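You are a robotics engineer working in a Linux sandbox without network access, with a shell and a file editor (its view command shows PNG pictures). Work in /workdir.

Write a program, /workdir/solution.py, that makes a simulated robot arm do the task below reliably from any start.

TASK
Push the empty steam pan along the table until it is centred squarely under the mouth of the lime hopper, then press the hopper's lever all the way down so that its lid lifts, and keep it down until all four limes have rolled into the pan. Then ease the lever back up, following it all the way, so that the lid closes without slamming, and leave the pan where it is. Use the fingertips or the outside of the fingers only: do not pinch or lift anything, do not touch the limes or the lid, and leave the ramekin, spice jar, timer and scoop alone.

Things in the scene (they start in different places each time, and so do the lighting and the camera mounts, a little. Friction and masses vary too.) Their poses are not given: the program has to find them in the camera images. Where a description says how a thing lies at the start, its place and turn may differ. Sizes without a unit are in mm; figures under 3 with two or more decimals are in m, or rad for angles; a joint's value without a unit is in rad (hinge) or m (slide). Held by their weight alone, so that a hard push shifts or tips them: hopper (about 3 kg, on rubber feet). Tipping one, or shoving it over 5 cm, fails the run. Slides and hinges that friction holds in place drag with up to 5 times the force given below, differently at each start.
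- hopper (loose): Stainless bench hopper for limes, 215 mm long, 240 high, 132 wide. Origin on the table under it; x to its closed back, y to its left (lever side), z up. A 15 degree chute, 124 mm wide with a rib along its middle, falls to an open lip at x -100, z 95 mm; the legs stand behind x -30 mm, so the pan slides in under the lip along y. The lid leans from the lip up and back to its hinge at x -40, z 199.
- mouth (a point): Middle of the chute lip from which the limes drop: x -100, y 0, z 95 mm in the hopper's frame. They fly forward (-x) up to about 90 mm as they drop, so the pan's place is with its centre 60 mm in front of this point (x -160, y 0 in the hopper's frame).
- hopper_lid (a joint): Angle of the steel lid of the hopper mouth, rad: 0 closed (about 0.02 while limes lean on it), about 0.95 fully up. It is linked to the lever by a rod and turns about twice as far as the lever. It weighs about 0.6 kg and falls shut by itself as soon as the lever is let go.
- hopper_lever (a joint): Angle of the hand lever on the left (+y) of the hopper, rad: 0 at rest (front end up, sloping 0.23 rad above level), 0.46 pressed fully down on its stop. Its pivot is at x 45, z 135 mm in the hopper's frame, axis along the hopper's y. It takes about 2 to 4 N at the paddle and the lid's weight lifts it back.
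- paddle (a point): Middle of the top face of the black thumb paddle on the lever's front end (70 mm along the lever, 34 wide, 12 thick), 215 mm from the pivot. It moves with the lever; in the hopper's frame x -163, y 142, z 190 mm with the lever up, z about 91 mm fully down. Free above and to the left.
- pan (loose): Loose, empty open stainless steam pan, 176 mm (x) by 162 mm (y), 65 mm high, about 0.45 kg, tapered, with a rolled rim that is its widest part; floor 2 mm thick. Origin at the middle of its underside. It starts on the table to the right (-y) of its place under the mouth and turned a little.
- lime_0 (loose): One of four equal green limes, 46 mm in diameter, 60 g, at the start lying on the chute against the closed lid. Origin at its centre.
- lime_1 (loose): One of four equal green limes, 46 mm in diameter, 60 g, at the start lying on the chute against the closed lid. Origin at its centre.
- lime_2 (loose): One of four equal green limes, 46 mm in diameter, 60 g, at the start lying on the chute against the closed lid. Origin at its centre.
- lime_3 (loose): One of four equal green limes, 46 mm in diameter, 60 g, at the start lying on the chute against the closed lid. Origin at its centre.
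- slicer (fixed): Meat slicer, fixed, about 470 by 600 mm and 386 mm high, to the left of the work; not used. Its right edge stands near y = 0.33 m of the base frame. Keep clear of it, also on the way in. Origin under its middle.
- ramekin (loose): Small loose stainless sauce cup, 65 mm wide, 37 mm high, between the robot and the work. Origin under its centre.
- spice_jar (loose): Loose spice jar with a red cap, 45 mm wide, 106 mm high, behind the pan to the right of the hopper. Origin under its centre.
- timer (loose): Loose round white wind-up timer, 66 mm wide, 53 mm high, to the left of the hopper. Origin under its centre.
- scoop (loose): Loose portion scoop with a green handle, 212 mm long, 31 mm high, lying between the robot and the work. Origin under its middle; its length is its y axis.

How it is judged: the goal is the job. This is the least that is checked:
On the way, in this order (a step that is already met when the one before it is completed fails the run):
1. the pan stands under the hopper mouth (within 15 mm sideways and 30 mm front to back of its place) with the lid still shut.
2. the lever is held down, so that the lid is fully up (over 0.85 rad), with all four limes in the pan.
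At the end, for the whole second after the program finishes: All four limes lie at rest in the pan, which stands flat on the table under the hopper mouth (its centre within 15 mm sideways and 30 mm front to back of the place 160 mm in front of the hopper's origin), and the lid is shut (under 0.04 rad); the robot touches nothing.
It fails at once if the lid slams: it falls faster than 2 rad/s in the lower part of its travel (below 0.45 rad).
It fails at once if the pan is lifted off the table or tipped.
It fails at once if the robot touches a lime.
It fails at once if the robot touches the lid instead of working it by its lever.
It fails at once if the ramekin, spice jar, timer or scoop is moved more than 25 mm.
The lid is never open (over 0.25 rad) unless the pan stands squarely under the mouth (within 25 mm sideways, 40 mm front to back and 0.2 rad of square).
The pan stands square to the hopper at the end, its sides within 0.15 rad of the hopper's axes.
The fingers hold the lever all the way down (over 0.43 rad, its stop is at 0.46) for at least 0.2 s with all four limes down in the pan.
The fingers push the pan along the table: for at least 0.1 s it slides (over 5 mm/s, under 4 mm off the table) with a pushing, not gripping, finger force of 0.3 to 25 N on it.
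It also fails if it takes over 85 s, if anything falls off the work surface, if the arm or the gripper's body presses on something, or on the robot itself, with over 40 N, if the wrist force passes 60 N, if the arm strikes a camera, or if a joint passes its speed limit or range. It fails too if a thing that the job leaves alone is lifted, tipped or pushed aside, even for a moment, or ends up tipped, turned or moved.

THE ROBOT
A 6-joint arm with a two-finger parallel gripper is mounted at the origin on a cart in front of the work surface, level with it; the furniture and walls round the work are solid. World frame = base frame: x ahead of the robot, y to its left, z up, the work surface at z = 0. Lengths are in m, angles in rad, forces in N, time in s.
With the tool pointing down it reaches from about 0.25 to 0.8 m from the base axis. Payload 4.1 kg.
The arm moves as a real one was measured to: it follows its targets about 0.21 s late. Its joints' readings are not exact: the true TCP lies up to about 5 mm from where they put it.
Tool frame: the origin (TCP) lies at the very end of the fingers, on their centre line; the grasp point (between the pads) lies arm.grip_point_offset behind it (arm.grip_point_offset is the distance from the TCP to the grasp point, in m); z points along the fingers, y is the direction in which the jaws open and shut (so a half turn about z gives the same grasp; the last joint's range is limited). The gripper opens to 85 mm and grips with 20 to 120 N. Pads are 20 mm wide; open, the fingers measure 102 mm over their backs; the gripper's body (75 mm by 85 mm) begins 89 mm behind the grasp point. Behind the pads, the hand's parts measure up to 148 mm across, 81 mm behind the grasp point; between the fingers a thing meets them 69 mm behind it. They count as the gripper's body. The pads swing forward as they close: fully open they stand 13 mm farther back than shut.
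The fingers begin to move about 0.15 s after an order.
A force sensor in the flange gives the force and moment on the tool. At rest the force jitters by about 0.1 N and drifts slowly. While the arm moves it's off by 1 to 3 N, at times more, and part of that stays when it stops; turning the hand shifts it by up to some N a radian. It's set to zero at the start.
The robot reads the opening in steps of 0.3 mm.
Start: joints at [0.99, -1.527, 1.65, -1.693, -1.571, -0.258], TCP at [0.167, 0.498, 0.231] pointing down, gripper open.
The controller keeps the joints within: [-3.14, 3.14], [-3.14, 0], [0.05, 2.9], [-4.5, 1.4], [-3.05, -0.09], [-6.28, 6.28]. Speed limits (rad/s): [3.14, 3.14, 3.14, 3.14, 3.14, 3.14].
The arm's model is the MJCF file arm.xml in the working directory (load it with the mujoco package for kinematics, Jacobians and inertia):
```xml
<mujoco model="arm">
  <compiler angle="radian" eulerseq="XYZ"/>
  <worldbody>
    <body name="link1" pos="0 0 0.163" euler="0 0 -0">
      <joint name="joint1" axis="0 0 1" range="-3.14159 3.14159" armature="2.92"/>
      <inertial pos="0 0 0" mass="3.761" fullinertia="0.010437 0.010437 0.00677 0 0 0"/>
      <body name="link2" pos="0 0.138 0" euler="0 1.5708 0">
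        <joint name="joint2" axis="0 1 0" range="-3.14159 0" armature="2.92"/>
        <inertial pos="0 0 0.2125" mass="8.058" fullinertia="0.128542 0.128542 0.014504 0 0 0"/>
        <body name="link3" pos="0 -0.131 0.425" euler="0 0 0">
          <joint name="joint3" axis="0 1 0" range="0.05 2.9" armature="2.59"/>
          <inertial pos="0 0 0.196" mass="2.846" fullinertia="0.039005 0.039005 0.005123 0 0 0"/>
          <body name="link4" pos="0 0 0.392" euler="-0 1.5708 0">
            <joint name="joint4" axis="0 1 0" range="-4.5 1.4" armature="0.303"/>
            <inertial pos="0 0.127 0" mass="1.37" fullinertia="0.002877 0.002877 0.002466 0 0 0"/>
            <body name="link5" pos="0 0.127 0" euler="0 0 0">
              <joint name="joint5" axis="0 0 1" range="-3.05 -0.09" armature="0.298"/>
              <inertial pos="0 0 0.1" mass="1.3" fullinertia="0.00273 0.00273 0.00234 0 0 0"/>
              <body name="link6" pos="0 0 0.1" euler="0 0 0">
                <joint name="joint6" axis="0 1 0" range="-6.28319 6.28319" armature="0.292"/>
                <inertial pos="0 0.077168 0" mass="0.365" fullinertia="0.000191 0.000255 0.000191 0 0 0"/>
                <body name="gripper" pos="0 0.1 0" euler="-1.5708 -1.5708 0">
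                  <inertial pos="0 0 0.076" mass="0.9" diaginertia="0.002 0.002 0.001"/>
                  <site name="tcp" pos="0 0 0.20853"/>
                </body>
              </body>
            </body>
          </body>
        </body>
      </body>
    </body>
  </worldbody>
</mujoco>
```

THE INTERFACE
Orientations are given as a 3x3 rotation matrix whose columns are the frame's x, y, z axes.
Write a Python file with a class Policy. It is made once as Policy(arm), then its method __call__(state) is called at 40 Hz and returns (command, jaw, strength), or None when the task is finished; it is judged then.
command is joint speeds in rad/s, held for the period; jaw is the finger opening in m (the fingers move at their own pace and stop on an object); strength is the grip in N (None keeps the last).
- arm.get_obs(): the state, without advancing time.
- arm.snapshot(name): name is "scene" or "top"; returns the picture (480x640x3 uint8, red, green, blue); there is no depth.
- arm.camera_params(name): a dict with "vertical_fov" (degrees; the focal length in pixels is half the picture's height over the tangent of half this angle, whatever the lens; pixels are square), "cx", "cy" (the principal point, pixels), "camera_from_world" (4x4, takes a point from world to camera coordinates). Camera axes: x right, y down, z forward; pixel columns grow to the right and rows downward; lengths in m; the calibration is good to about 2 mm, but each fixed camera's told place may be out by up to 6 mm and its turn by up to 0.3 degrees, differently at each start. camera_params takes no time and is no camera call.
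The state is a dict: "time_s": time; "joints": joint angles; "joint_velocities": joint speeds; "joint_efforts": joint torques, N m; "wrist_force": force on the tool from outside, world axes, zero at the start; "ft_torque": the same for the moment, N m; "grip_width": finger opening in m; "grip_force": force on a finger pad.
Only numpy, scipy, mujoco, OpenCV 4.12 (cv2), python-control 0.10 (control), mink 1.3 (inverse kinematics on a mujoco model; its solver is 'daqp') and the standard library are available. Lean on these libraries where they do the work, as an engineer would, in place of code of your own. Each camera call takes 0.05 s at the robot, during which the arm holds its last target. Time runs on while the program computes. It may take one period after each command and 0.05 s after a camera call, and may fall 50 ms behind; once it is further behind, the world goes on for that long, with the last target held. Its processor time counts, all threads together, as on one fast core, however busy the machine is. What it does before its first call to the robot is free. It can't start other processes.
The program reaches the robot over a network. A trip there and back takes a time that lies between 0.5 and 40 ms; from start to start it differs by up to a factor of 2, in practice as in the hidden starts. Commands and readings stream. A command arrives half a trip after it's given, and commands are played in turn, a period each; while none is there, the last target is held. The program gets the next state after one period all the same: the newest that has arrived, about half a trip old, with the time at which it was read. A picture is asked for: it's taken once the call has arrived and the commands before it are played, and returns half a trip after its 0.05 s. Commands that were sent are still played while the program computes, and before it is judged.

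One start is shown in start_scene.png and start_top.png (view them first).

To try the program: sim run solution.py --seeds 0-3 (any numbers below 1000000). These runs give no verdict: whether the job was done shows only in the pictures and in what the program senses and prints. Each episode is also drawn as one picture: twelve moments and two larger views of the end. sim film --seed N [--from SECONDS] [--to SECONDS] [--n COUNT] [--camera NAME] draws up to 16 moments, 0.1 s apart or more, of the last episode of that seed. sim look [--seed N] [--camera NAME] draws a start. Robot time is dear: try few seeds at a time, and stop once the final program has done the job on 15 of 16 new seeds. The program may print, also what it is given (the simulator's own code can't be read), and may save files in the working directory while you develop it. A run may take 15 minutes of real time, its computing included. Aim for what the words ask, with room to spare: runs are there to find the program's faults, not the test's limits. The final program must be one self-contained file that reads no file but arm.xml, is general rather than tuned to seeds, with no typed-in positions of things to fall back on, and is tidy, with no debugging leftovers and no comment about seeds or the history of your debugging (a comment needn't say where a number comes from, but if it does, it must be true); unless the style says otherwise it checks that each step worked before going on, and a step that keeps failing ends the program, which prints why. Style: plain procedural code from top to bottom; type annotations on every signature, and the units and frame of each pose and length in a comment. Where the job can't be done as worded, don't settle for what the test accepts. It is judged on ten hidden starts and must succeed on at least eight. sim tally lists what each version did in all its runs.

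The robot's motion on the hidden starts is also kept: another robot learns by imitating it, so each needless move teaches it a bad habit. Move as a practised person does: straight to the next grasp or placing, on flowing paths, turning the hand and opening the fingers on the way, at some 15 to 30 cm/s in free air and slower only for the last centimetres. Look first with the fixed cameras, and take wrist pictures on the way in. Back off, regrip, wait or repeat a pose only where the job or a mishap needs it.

View /workdir/start_scene.png

View /workdir/start_top.png

```bash
cd /workdir; ls -la; cat arm.xml | head -5; sim --help; nproc; python -V; pip list 2>/dev/null
```

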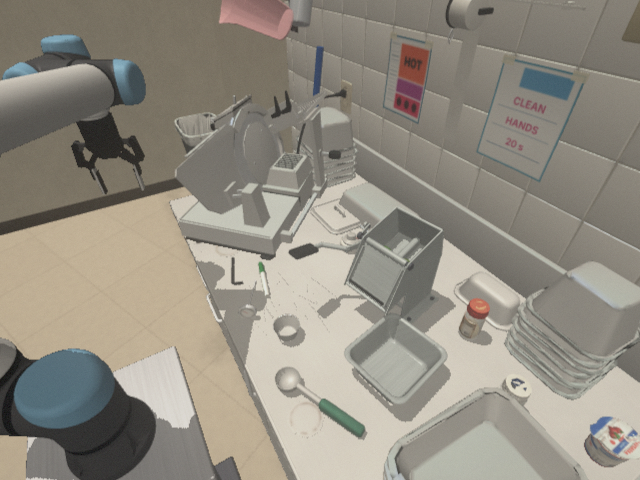

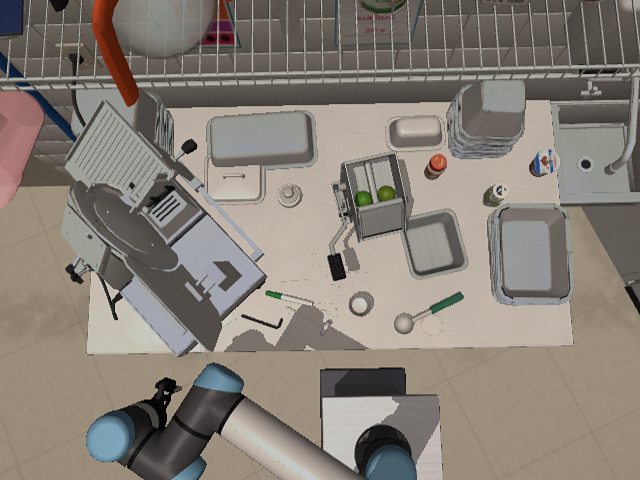

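```text
total 928
drwxr-xr-x  3 agent agent   4096 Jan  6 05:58 .
drwxr-xr-x 23 root  root    4096 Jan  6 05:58 ..
-rw-r--r--  1 agent agent   1909 Jan  1  1970 arm.xml
drwxr-xr-x  2 agent agent   4096 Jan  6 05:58 pics
-rw-r--r--  1 agent agent 470210 Jan  1  1970 start_scene.png
-rw-r--r--  1 agent agent 460529 Jan  1  1970 start_top.png
<mujoco model="arm">
  <compiler angle="radian" eulerseq="XYZ"/>
  <worldbody>
    <body name="link1" pos="0 0 0.163" euler="0 0 -0">
      <joint name="joint1" axis="0 0 1" range="-3.14159 3.14159" armature="2.92"/>
usage: sim [-h] {run,look,film,tally} ...

positional arguments:
  {run,look,film,tally}

options:
  -h, --help            show this help message and exit
4
Python 3.13.15
```

```bash
cd /workdir; for c in run look film tally; do sim $c --help; done; ls pics; python -c "import cv2,mujoco,scipy,mink;print(cv2.__version__,mujoco.__version__,scipy.__version__)"; python -c "import matplotlib"; python -c "import PIL"; sim look --seed 1; ls pics
```

```bash
cd /workdir; python -c "
import cv2
a=cv2.imread('start_top.png')[130:330,300:500];b=cv2.imread('start_scene.png')[190:420,270:500]
cv2.imwrite('/tmp/a.png',cv2.resize(a,None,fx=5,fy=5,interpolation=cv2.INTER_CUBIC));cv2.imwrite('/tmp/b.png',cv2.resize(b,None,fx=4.5,fy=4.5,interpolation=cv2.INTER_CUBIC))"
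```

View /tmp/a.png

View /tmp/b.png

```text
usage: sim run [-h] [--seeds SEEDS] [--film] program

positional arguments:
  program

options:
  -h, --help     show this help message and exit
  --seeds SEEDS
  --film
usage: sim look [-h] [--seed SEED] [--camera CAMERA]

options:
  -h, --help       show this help message and exit
  --seed SEED
  --camera CAMERA
usage: sim film [-h] [--seed SEED] [--from START] [--to STOP] [--n N]
                [--camera CAMERA]

options:
  -h, --help       show this help message and exit
  --seed SEED
  --from START
  --to STOP
  --n N
  --camera CAMERA
usage: sim tally [-h] [program]

positional arguments:
  program

options:
  -h, --help  show this help message and exit
4.12.0 3.10.0 1.16.1
picture: /workdir/pics/look_1.png
look_1.png
```

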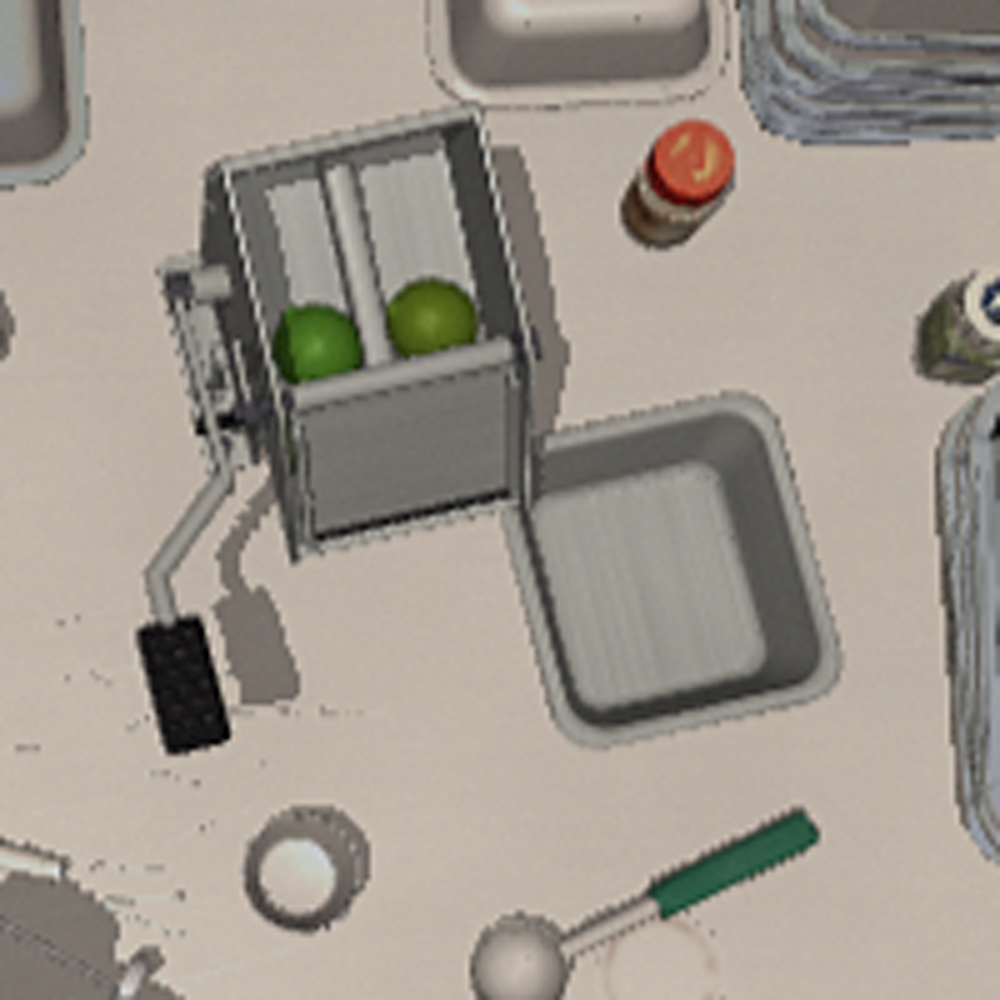

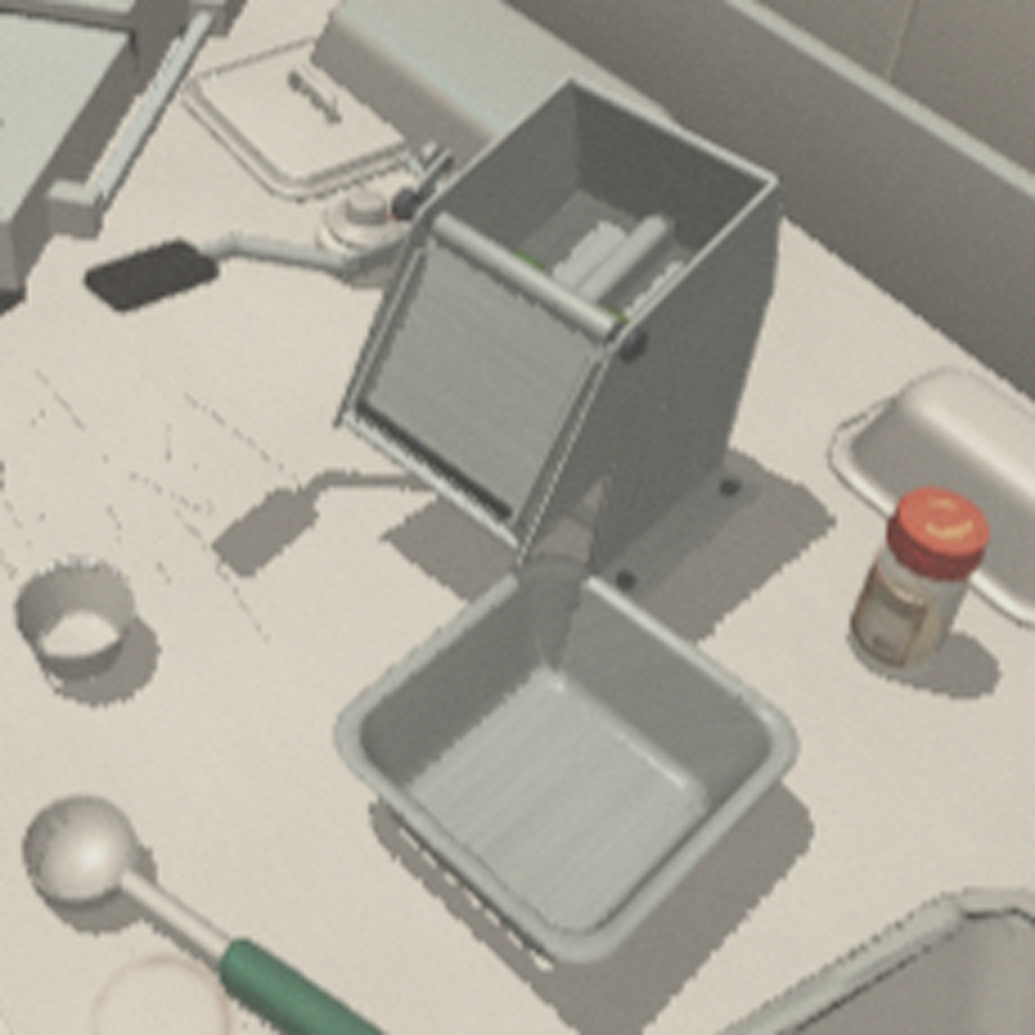

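```bash
cd /workdir; mkdir -p data; cat > cap.py <<'E'
import numpy as np, pickle, os, time
class Policy:
    def __init__(s, arm):
        s.arm=arm
    def __call__(s, st):
        d={}
        for n in ("top","scene"):
            d[n]=s.arm.snapshot(n); d[n+"_p"]=s.arm.camera_params(n)
        d["st"]=st
        print(d["top_p"],d["scene_p"],st,s.arm.grip_point_offset, [a for a in dir(s.arm) if a[0]!='_'], os.getcwd())
        k=len(os.listdir("data"))
        pickle.dump(d,open(f"data/c_{time.time():.3f}.pk","wb"))
        return None
E
time sim run cap.py --seeds 0-1; ls data pics
```

View /workdir/pics/look_1.png

```text
seed 0: ran (1.41 s)
  peaks (forces smoothed over 0.04 s; joint_speed as a share of its limit): {'wrist_N': 0.02, 'joint_speed': 0.0}
  printed:
    {'vertical_fov': 49.84588336827804, 'cx': 323.57634677236274, 'cy': 245.78327216952306, 'camera_from_world': array([[ 0.00259931, -0.99999404,  0.0022718 ,  0.16014746],
           [-0.98483618, -0.00295399, -0.17346171,  0.58725412],
           [ 0.17346739, -0.00178646, -0.98483799,  1.34998279],
           [ 0.        ,  0.        ,  0.        ,  1.        ]])} {'vertical_fov': 67.98272321265871, 'cx': 317.3068044681814, 'cy': 242.95255488601563, 'camera_from_world': array([[ 0.85814472, -0.51277566, -0.02547073, -0.39588685],
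           [-0.35115768, -0.55003438, -0.75772717,  0.36741984],
           [ 0.37453428,  0.65918381, -0.65207421,  0.71311288],
           [ 0.        ,  0.        ,  0.        ,  1.        ]])} {'time_s': 0.0, 'joints': array([ 0.989904, -1.527096,  1.649604, -1.6932  , -1.5708  , -0.258108]), 'joint_velocities': array([ 0.00072652, -0.00039751, -0.00142386, -0.00115659, -0.0013735 ,
            0.00017981]), 'joint_efforts': array([ 1.12742279e-02, -2.47498141e+01, -2.29766552e+01, -2.53200091e+00,
           -1.00132754e-03,  5.30311177e-03]), 'wrist_force': array([0., 0., 0.]), 'ft_torque': array([-4.06850435e-05, -5.72451560e-04,  3.46281902e-04]), 'grip_force': 0.0, 'grip_width': 0.085428} 0.0188 ['IKError', 'camera_params', 'get_obs', 'grip_point_offset', 'snapshot'] /workdir
seed 1: ran (1.41 s)
  peaks (forces smoothed over 0.04 s; joint_speed as a share of its limit): {'wrist_N': 0.02, 'joint_speed': 0.0}
  printed:
    {'vertical_fov': 49.84588336827804, 'cx': 323.57634677236274, 'cy': 245.78327216952306, 'camera_from_world': array([[-0.01910848, -0.99981012,  0.00381982,  0.15468845],
           [-0.98861776,  0.01832405, -0.14932904,  0.54982907],
           [ 0.14923069, -0.00662979, -0.98878018,  1.3602804 ],
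           [ 0.        ,  0.        ,  0.        ,  1.        ]])} {'vertical_fov': 67.98272321265871, 'cx': 317.3068044681814, 'cy': 242.95255488601563, 'camera_from_world': array([[ 0.8573593 , -0.51471359, -0.00222454, -0.41808373],
           [-0.33515523, -0.55497812, -0.7613608 ,  0.38218412],
           [ 0.39064817,  0.65350533, -0.6483246 ,  0.68783781],
           [ 0.        ,  0.        ,  0.        ,  1.        ]])} {'time_s': 0.0, 'joints': array([ 0.989904, -1.527096,  1.649604, -1.6932  , -1.5708  , -0.258096]), 'joint_velocities': array([-0.00037573,  0.0003795 , -0.00118877, -0.00055954,  0.00169373,
            0.0015706 ]), 'joint_efforts': array([ 1.41677387e-02, -2.47673111e+01, -2.29700512e+01, -2.53001935e+00,
            1.37433595e-02,  1.23914218e-02]), 'wrist_force': array([0., 0., 0.]), 'ft_torque': array([0.00663504, 0.0044231 , 0.00250016]), 'grip_force': 0.0, 'grip_width': 0.085428} 0.0188 ['IKError', 'camera_params', 'get_obs', 'grip_point_offset', 'snapshot'] /workdir
2 run
data:
c_1799215223.050.pk
c_1799215235.709.pk

pics:
look_1.png

real	1m23.513s
user	0m0.067s
sys	0m0.021s
```

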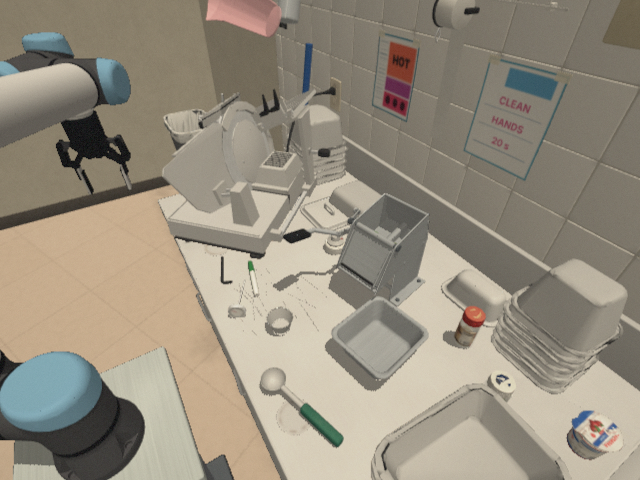

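```bash
cd /workdir; sed -i '/print(/d' cap.py; time sim run cap.py --seeds 2-19 | tail -3; ls data | wc -l; cat > mont.py <<'E'
import pickle,glob,cv2,numpy as np
D=[pickle.load(open(f,'rb')) for f in sorted(glob.glob('data/c_*'))]
for n,sl in (('top',np.s_[110:350,270:530]),('scene',np.s_[170:450,240:530])):
    t=[d[n][sl][:,:,::-1] for d in D[:20]]
    im=np.vstack([np.hstack(t[i:i+5]) for i in range(0,20,5)])
    cv2.imwrite(f'/tmp/{n}.png',cv2.resize(im,None,fx=1.4,fy=1.4,interpolation=cv2.INTER_CUBIC))
E
python mont.py
```

View /tmp/top.png

View /tmp/scene.png

```text
seed 19: ran (1.42 s)
  peaks (forces smoothed over 0.04 s; joint_speed as a share of its limit): {'wrist_N': 0.02, 'joint_speed': 0.0}
18 run
20

real	5m43.698s
user	0m0.073s
sys	0m0.023s
```

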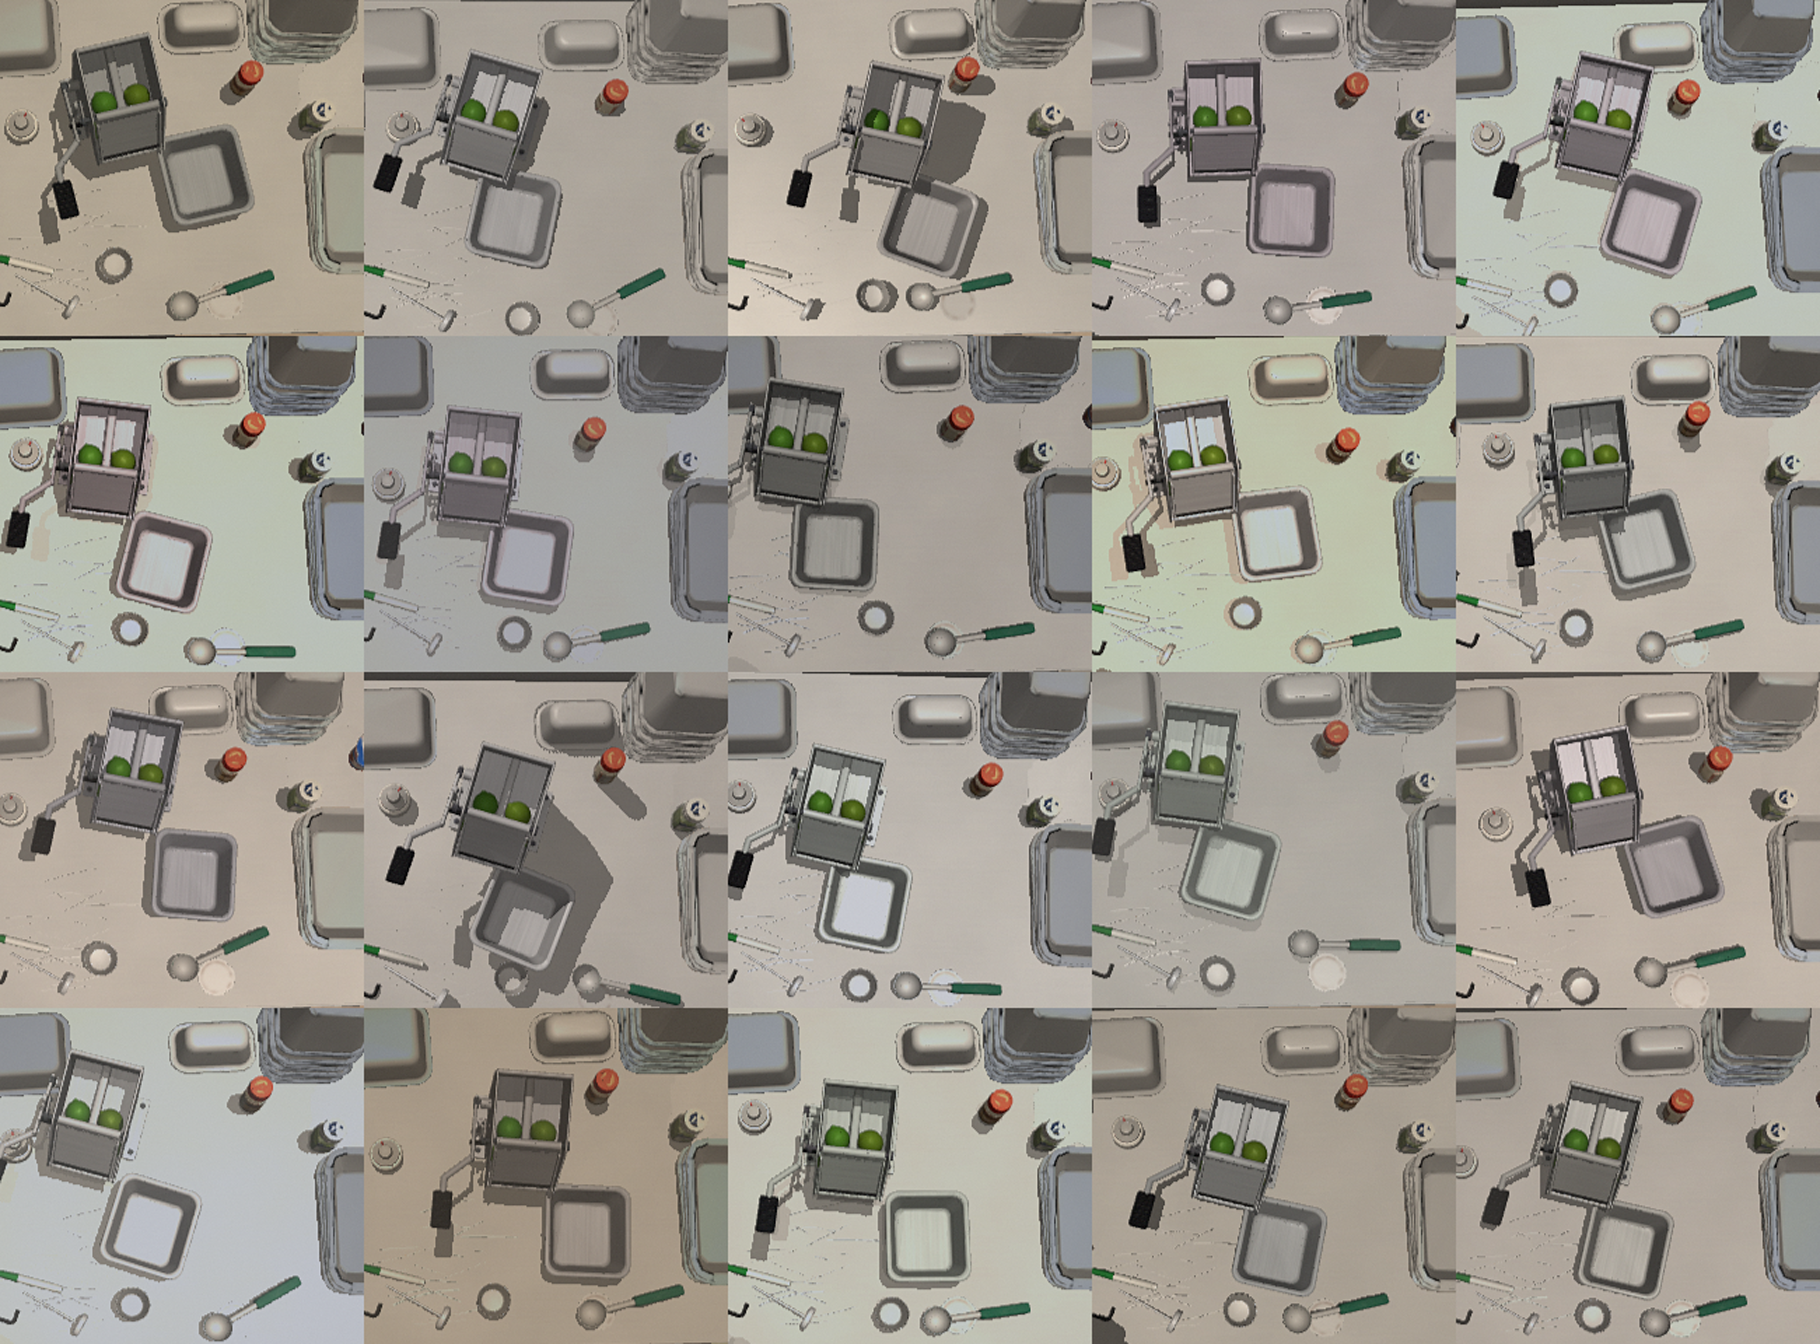

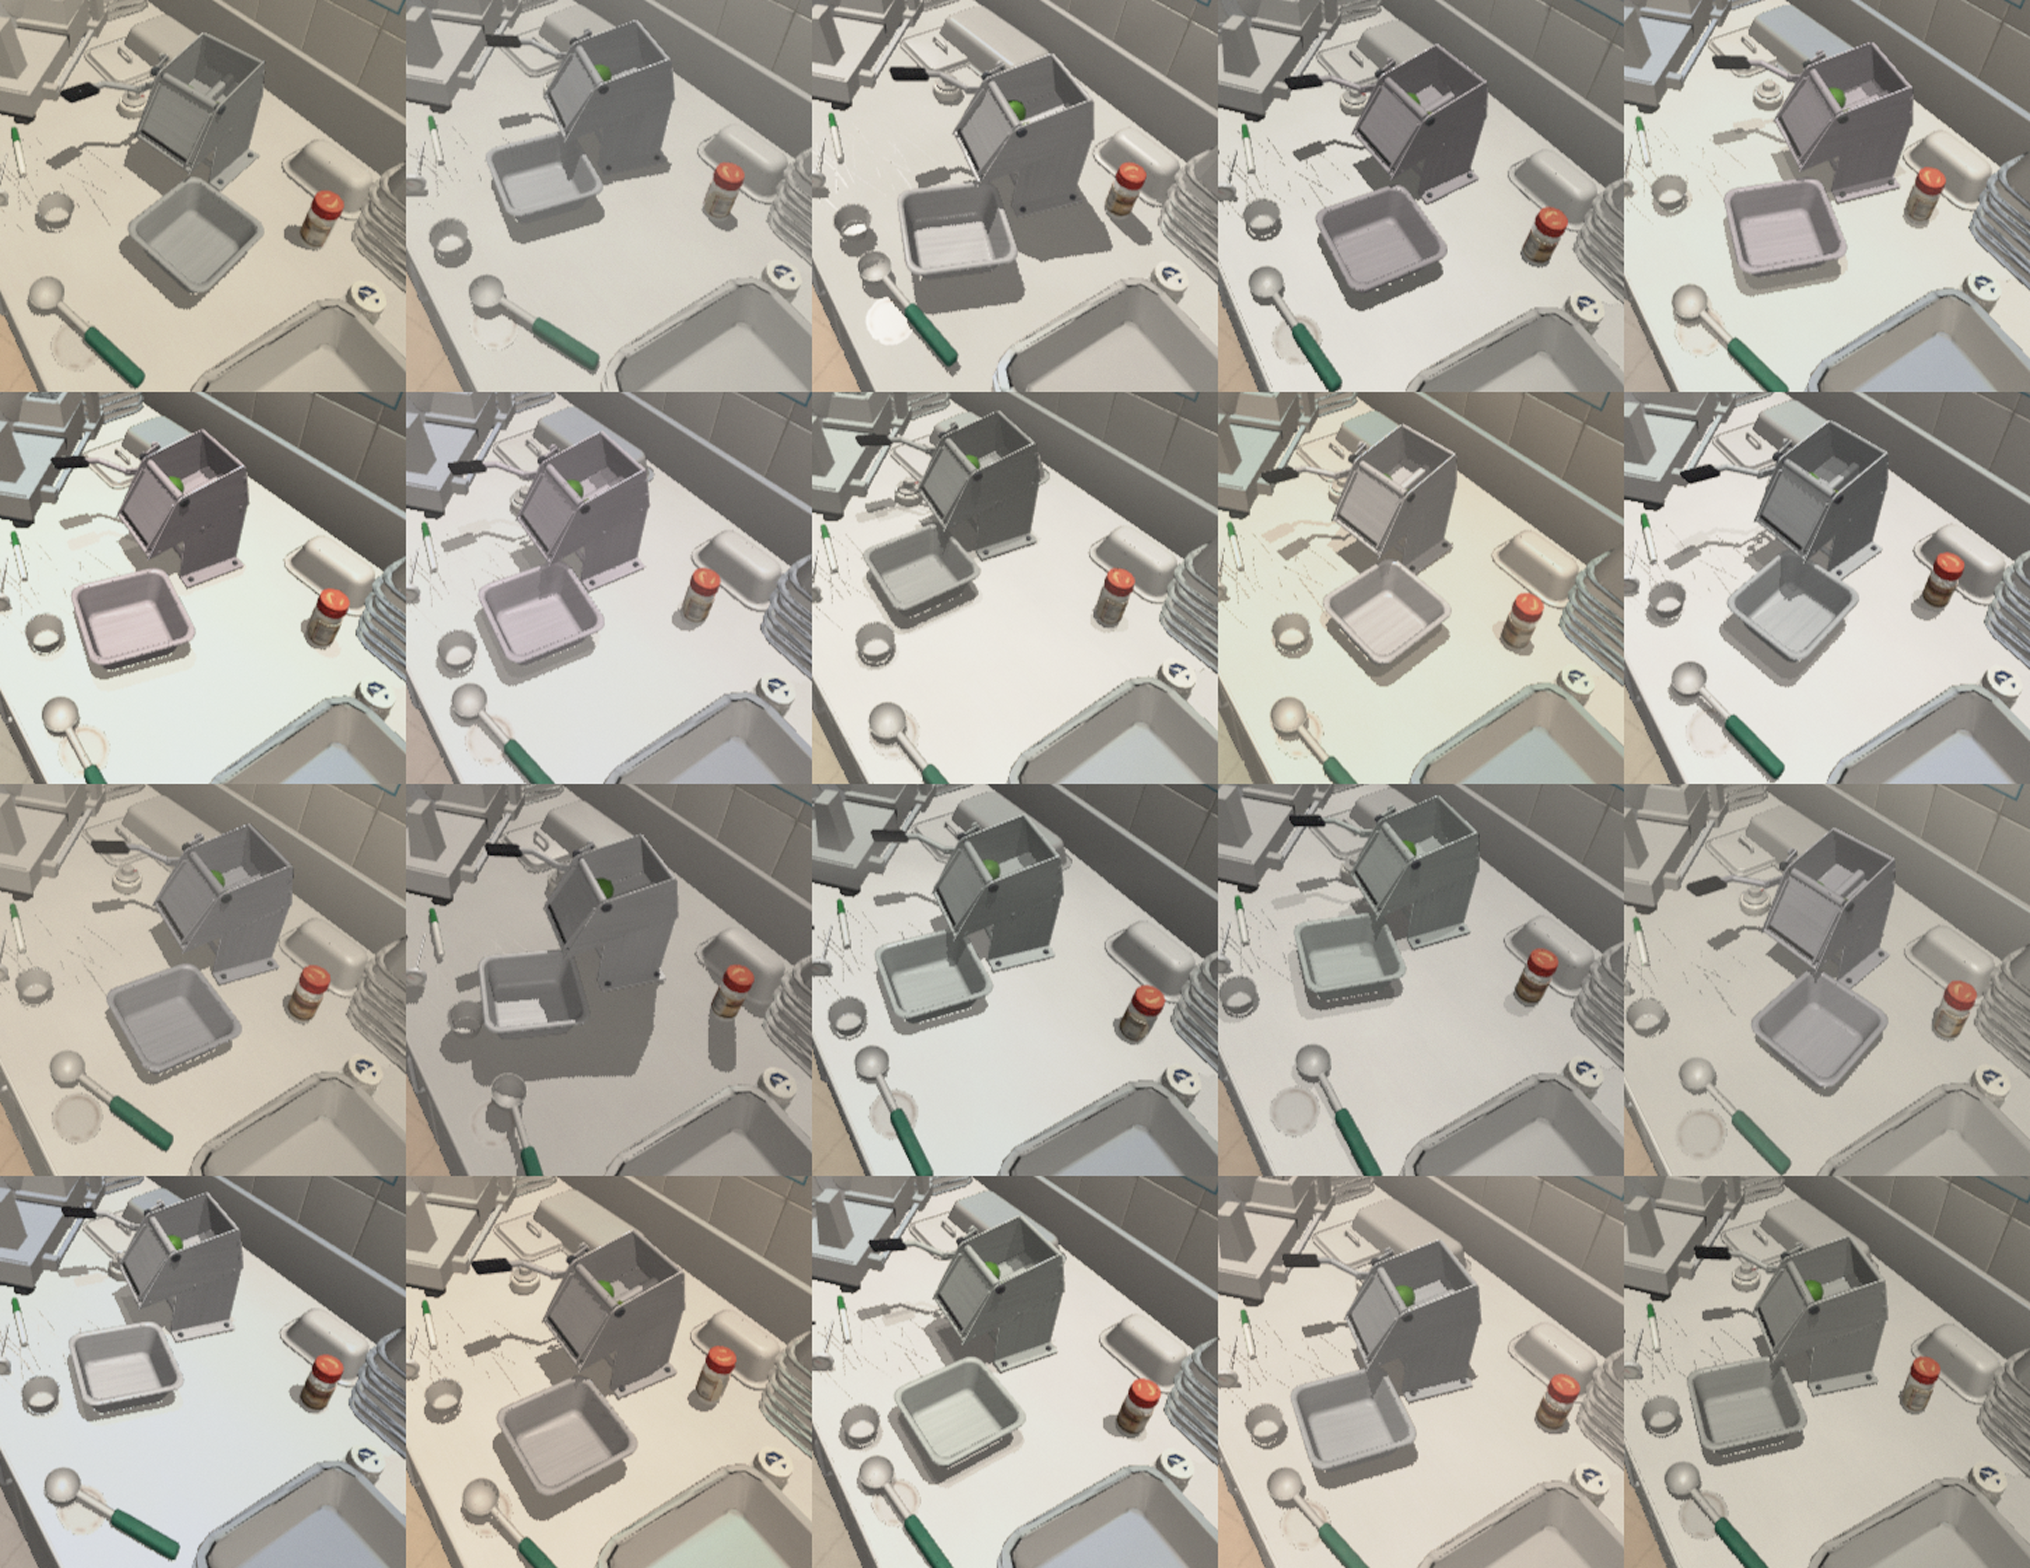

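```bash
cd /workdir; cat > dist.py <<'E'
import pickle,glob,cv2,numpy as np
from scipy.ndimage import map_coordinates,gaussian_filter
D=[pickle.load(open(f,'rb')) for f in sorted(glob.glob('data/c_*'))]
for n in('top','scene'):
  for k in (0,3,8):
    g=cv2.cvtColor(D[k][n],cv2.COLOR_RGB2GRAY)
    if k==8: cv2.imwrite(f'/tmp/{n}.png',cv2.resize(D[k][n][:,:,::-1],None,fx=2.5,fy=2.5,interpolation=cv2.INTER_CUBIC))
E
python dist.py
```

View /tmp/top.png

View /tmp/scene.png

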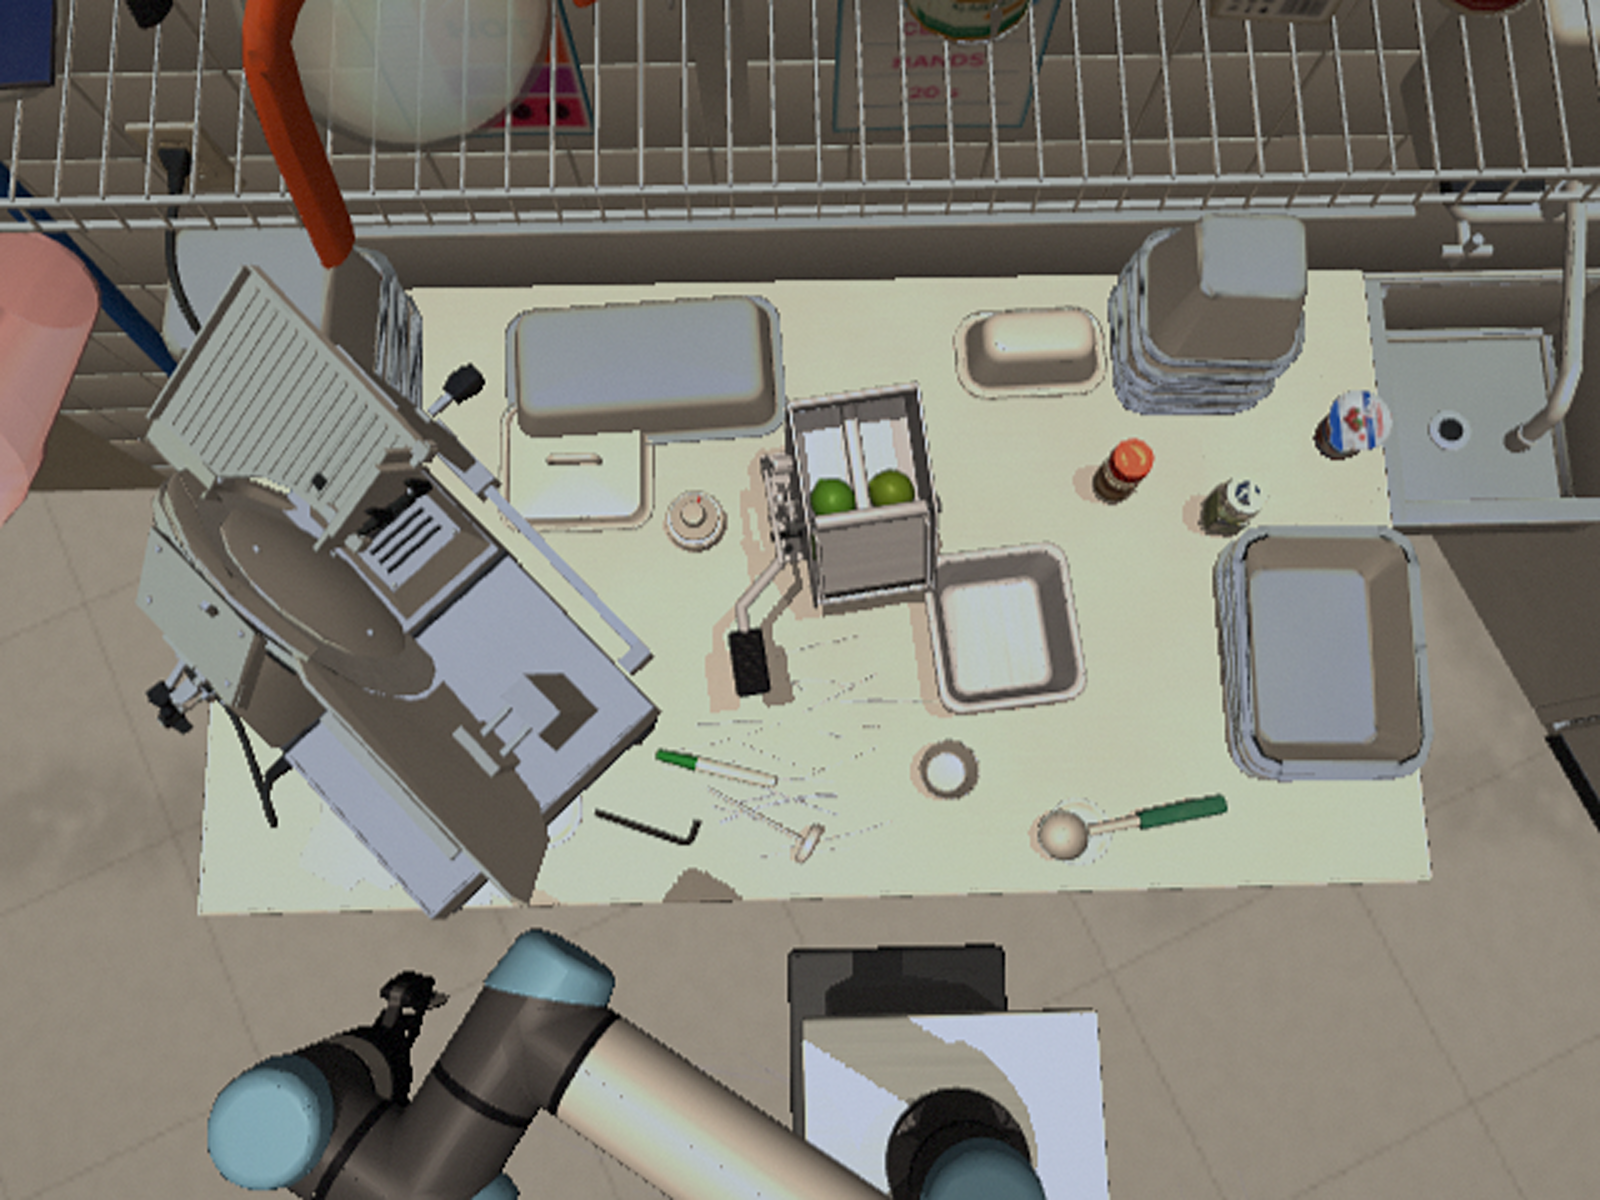

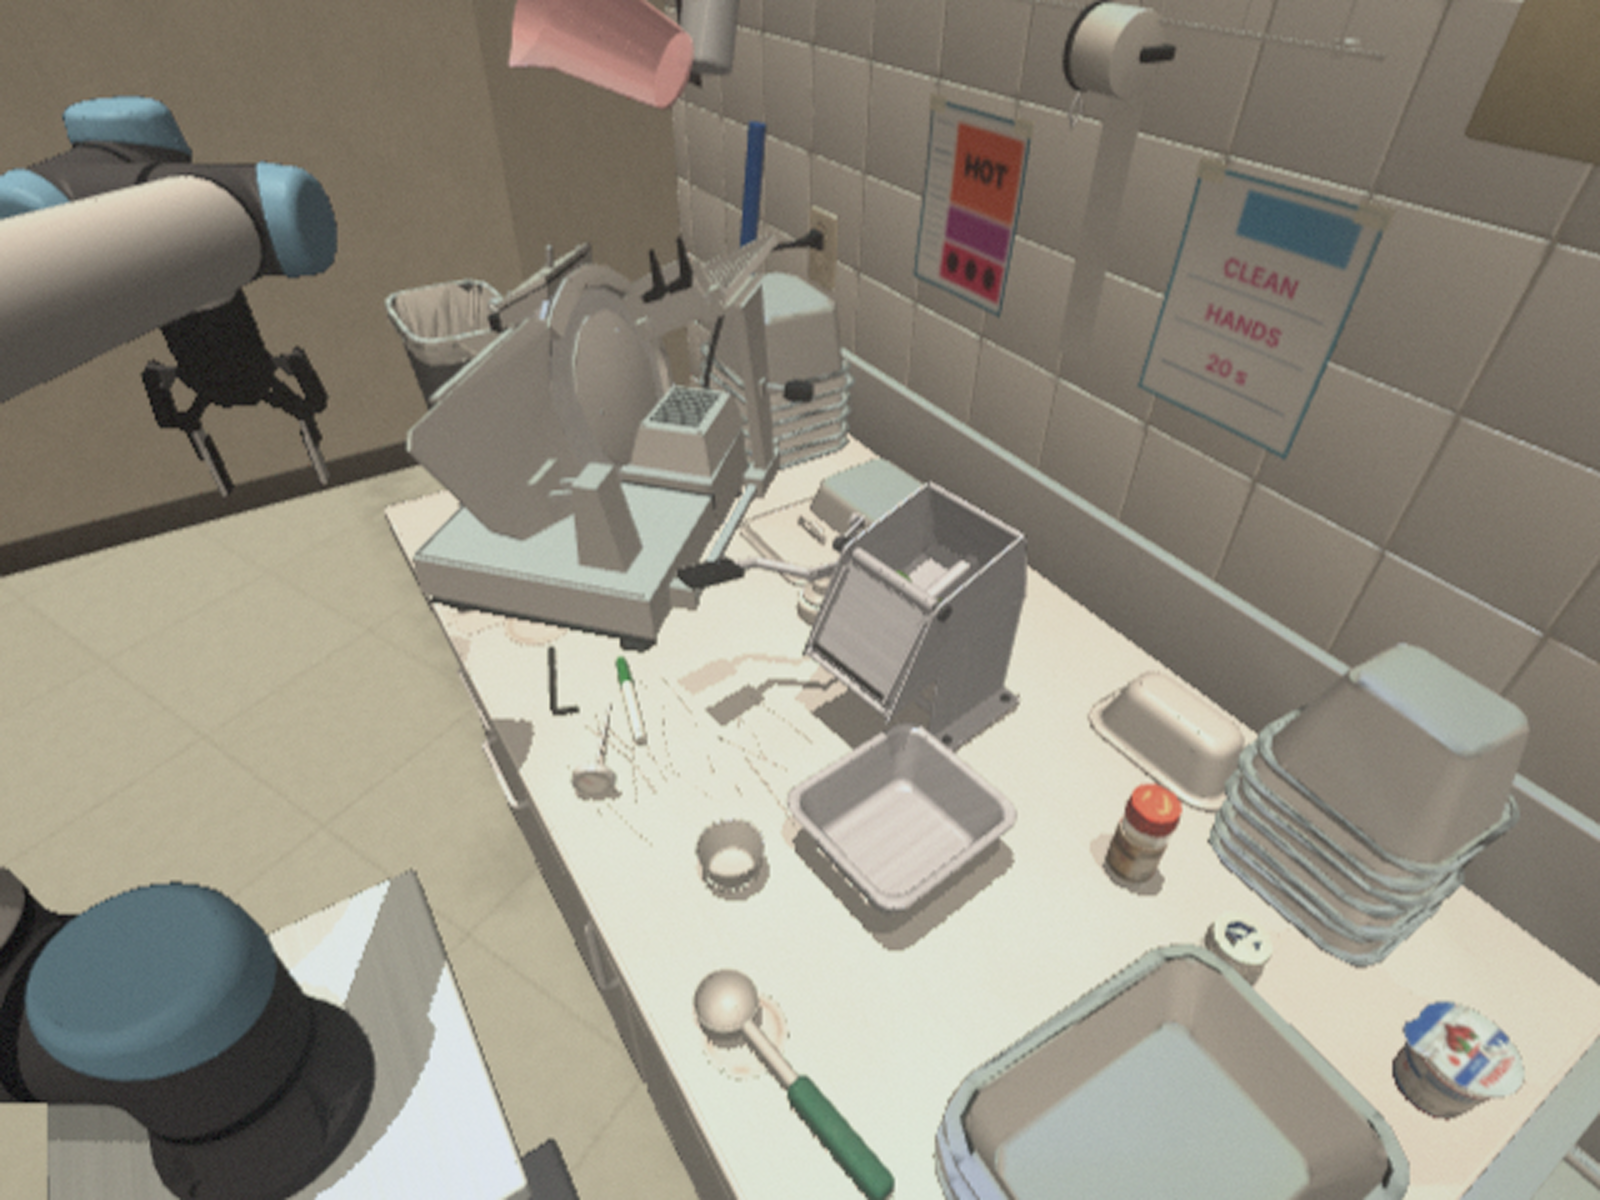

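```bash
cd /workdir; cat > dv.py <<'E'
import pickle,glob,cv2,numpy as np
D=[pickle.load(open(f,'rb')) for f in sorted(glob.glob('data/c_*'))]
def PM(p):
    f=240/np.tan(np.radians(p['vertical_fov'])/2)
    return np.array([[f,0,p['cx']],[0,f,p['cy']],[0,0,1]])@p['camera_from_world'][:3]
def proj(P,X):
    h=X@P[:,:3].T+P[:,3]; return h[...,:2]/h[...,2:]
def back(P,uv,z):
    H=np.c_[P[:,0],P[:,1],P[:,2]*z+P[:,3]]
    h=np.c_[np.atleast_2d(uv),np.ones(len(np.atleast_2d(uv)))]@np.linalg.inv(H).T
    return h[:,:2]/h[:,2:]
def tf(p,X):
    c,s=np.cos(p[2]),np.sin(p[2]); return X@np.array([[c,s,0],[-s,c,0],[0,0,1]])+[p[0],p[1],0]
def tri(Ps,uvs):
    A=np.vstack([[u*P[2]-P[0],v*P[2]-P[1]] for P,(u,v) in zip(Ps,uvs)])
    return np.linalg.lstsq(A[:,:3],-A[:,3],rcond=None)[0]
E
cat > c1.py <<'E'
from dv import *
np.set_printoptions(precision=3,suppress=True,linewidth=160)
d=D[8];Ps=[PM(d['top_p']),PM(d['scene_p'])]
for n in('top','scene'):
    T=d[n+'_p']['camera_from_world'];print(-T[:3,:3].T@T[:3,3])
for nm,a,b in [('plate tip',(532,903),(410,435)),('corner',(657,712),(652,600)),('bl',(787,402),(930,483)),('br',(920,385),(1025,537)),('lipL',(818,610),(805,655)),('pad',(749,662),(710,572))]:
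    print(nm,tri(Ps,[np.array(a)/2.5-.3,np.array(b)/2.5-.3]))
out=[]
for k,d in enumerate(D):
    im=d['top'];P=PM(d['top_p']);hsv=cv2.cvtColor(im,cv2.COLOR_RGB2HSV)
    m=cv2.inRange(hsv,(28,120,30),(62,255,255))
    m=cv2.morphologyEx(m,cv2.MORPH_OPEN,np.ones((5,5),np.uint8))
    n,l,st,c=cv2.connectedComponentsWithStats(m)
    L=[(back(P,c[i],.14)[0],st[i,4],np.median(hsv[l==i],0)) for i in range(1,n)]
    L=[x for x in L if .4<x[0][0]<.8 and abs(x[0][1])<.3]
    mid=np.mean([x[0] for x in L],0)
    g=cv2.GaussianBlur(im.max(2),(0,0),1)
    m=cv2.morphologyEx((g<55).astype(np.uint8),cv2.MORPH_OPEN,np.ones((7,7),np.uint8))
    n,l,st,c=cv2.connectedComponentsWithStats(m)
    Q=[(back(P,c[i],.19)[0],st[i,4],np.median(g[l==i])) for i in range(1,n)]
    Q=[q for q in Q if .15<np.linalg.norm(q[0]-mid)<.25 and q[0][0]<mid[0]]
    print(k,[(x[1],x[2]) for x in L],mid,Q,[np.linalg.norm(q[0]-mid) for q in Q])
    out.append((mid,Q[0][0]))
pickle.dump(out,open('/tmp/co.pk','wb'))
E
python c1.py
```

```text
[0.319 0.158 1.445]
[ 0.187 -0.452  0.753]
plate tip [0.29  0.384 0.321]
corner [0.478 0.3   0.091]
bl [0.76  0.156 0.237]
br [0.773 0.025 0.241]
lipL [0.581 0.128 0.092]
pad [0.511 0.2   0.187]
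0 [(np.int32(208), array([ 38., 191.,  89.])), (np.int32(206), array([ 45., 185.,  94.]))] [0.708 0.06 ] [(array([0.514, 0.163]), np.int32(295), np.float64(23.0))] [np.float64(0.21891274125607663)]
1 [(np.int32(191), array([ 46., 178.,  96.])), (np.int32(193), array([ 38., 185.,  92.]))] [0.712 0.069] [(array([0.593, 0.253]), np.int32(268), np.float64(24.0))] [np.float64(0.2191784173151645)]
2 [(np.int32(194), array([ 46., 182.,  65.])), (np.int32(195), array([ 38., 188.,  95.]))] [ 0.677 -0.022] [(array([0.55 , 0.157]), np.int32(255), np.float64(23.0))] [np.float64(0.21950161706888124)]
3 [(np.int32(192), array([ 46., 178.,  94.])), (np.int32(186), array([ 39., 184.,  90.]))] [0.69  0.046] [(array([0.519, 0.183]), np.int32(309), np.float64(28.0))] [np.float64(0.21917904851602668)]
4 [(np.int32(181), array([ 46., 185., 109.])), (np.int32(185), array([ 38., 191., 104.]))] [0.709 0.005] [(array([0.585, 0.183]), np.int32(268), np.float64(26.0))] [np.float64(0.21751060053300583)]
5 [(np.int32(190), array([ 45., 187., 104.])), (np.int32(182), array([ 37., 193.,  99.]))] [0.692 0.085] [(array([0.548, 0.249]), np.int32(283), np.float64(26.0))] [np.float64(0.21837257880351915)]
6 [(np.int32(132), array([ 48. , 129. , 100.5])), (np.int32(125), array([ 40., 128.,  97.]))] [0.667 0.071] [(array([0.517, 0.227]), np.int32(171), np.float64(53.0))] [np.float64(0.2163485473746718)]
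7 [(np.int32(192), array([ 46., 185.,  88.])), (np.int32(208), array([ 39., 193.,  83.]))] [0.708 0.135] [(array([0.567, 0.301]), np.int32(320), np.float64(22.0))] [np.float64(0.21776624971338665)]
8 [(np.int32(186), array([ 37., 194., 101.])), (np.int32(196), array([ 44., 187., 105.]))] [0.692 0.081] [(array([0.508, 0.2  ]), np.int32(281), np.float64(27.0))] [np.float64(0.21925780371608647)]
9 [(np.int32(188), array([ 38., 191.,  95.])), (np.int32(185), array([ 46., 185.,  99.]))] [0.697 0.058] [(array([0.514, 0.178]), np.int32(282), np.float64(30.0))] [np.float64(0.2193608377454974)]
10 [(np.int32(171), array([ 46., 163.,  99.])), (np.int32(171), array([ 38., 171.,  94.]))] [0.729 0.012] [(array([0.605, 0.184]), np.int32(131), np.float64(52.0))] [np.float64(0.21223783732341198)]
11 [(np.int32(179), array([ 46., 184.,  61.])), (np.int32(203), array([ 38., 187.,  89.]))] [0.675 0.038] [(array([0.554, 0.22 ]), np.int32(275), np.float64(24.0))] [np.float64(0.21799434392821132)]
12 [(np.int32(187), array([ 46., 181.,  97.])), (np.int32(195), array([ 39., 189.,  91.]))] [0.668 0.084] [(array([0.535, 0.256]), np.int32(271), np.float64(24.0))] [np.float64(0.21800354187782806)]
13 [(np.int32(174), array([ 47. , 138. ,  99.5])), (np.int32(177), array([ 40., 136.,  94.]))] [0.731 0.102] [(array([0.586, 0.267]), np.int32(238), np.float64(51.0))] [np.float64(0.21944720772278936)]
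14 [(np.int32(204), array([ 38., 186.,  93.])), (np.int32(196), array([ 45., 180.,  99.]))] [0.706 0.033] [(array([0.517, 0.145]), np.int32(294), np.float64(25.0))] [np.float64(0.2200262193313255)]
15 [(np.int32(151), array([ 47., 134., 116.])), (np.int32(139), array([ 40., 132., 113.]))] [0.714 0.121] [] []
Traceback (most recent call last):
  File "/workdir/c1.py", line 23, in <module>
    out.append((mid,Q[0][0]))
                    ~^^^
IndexError: list index out of range
```

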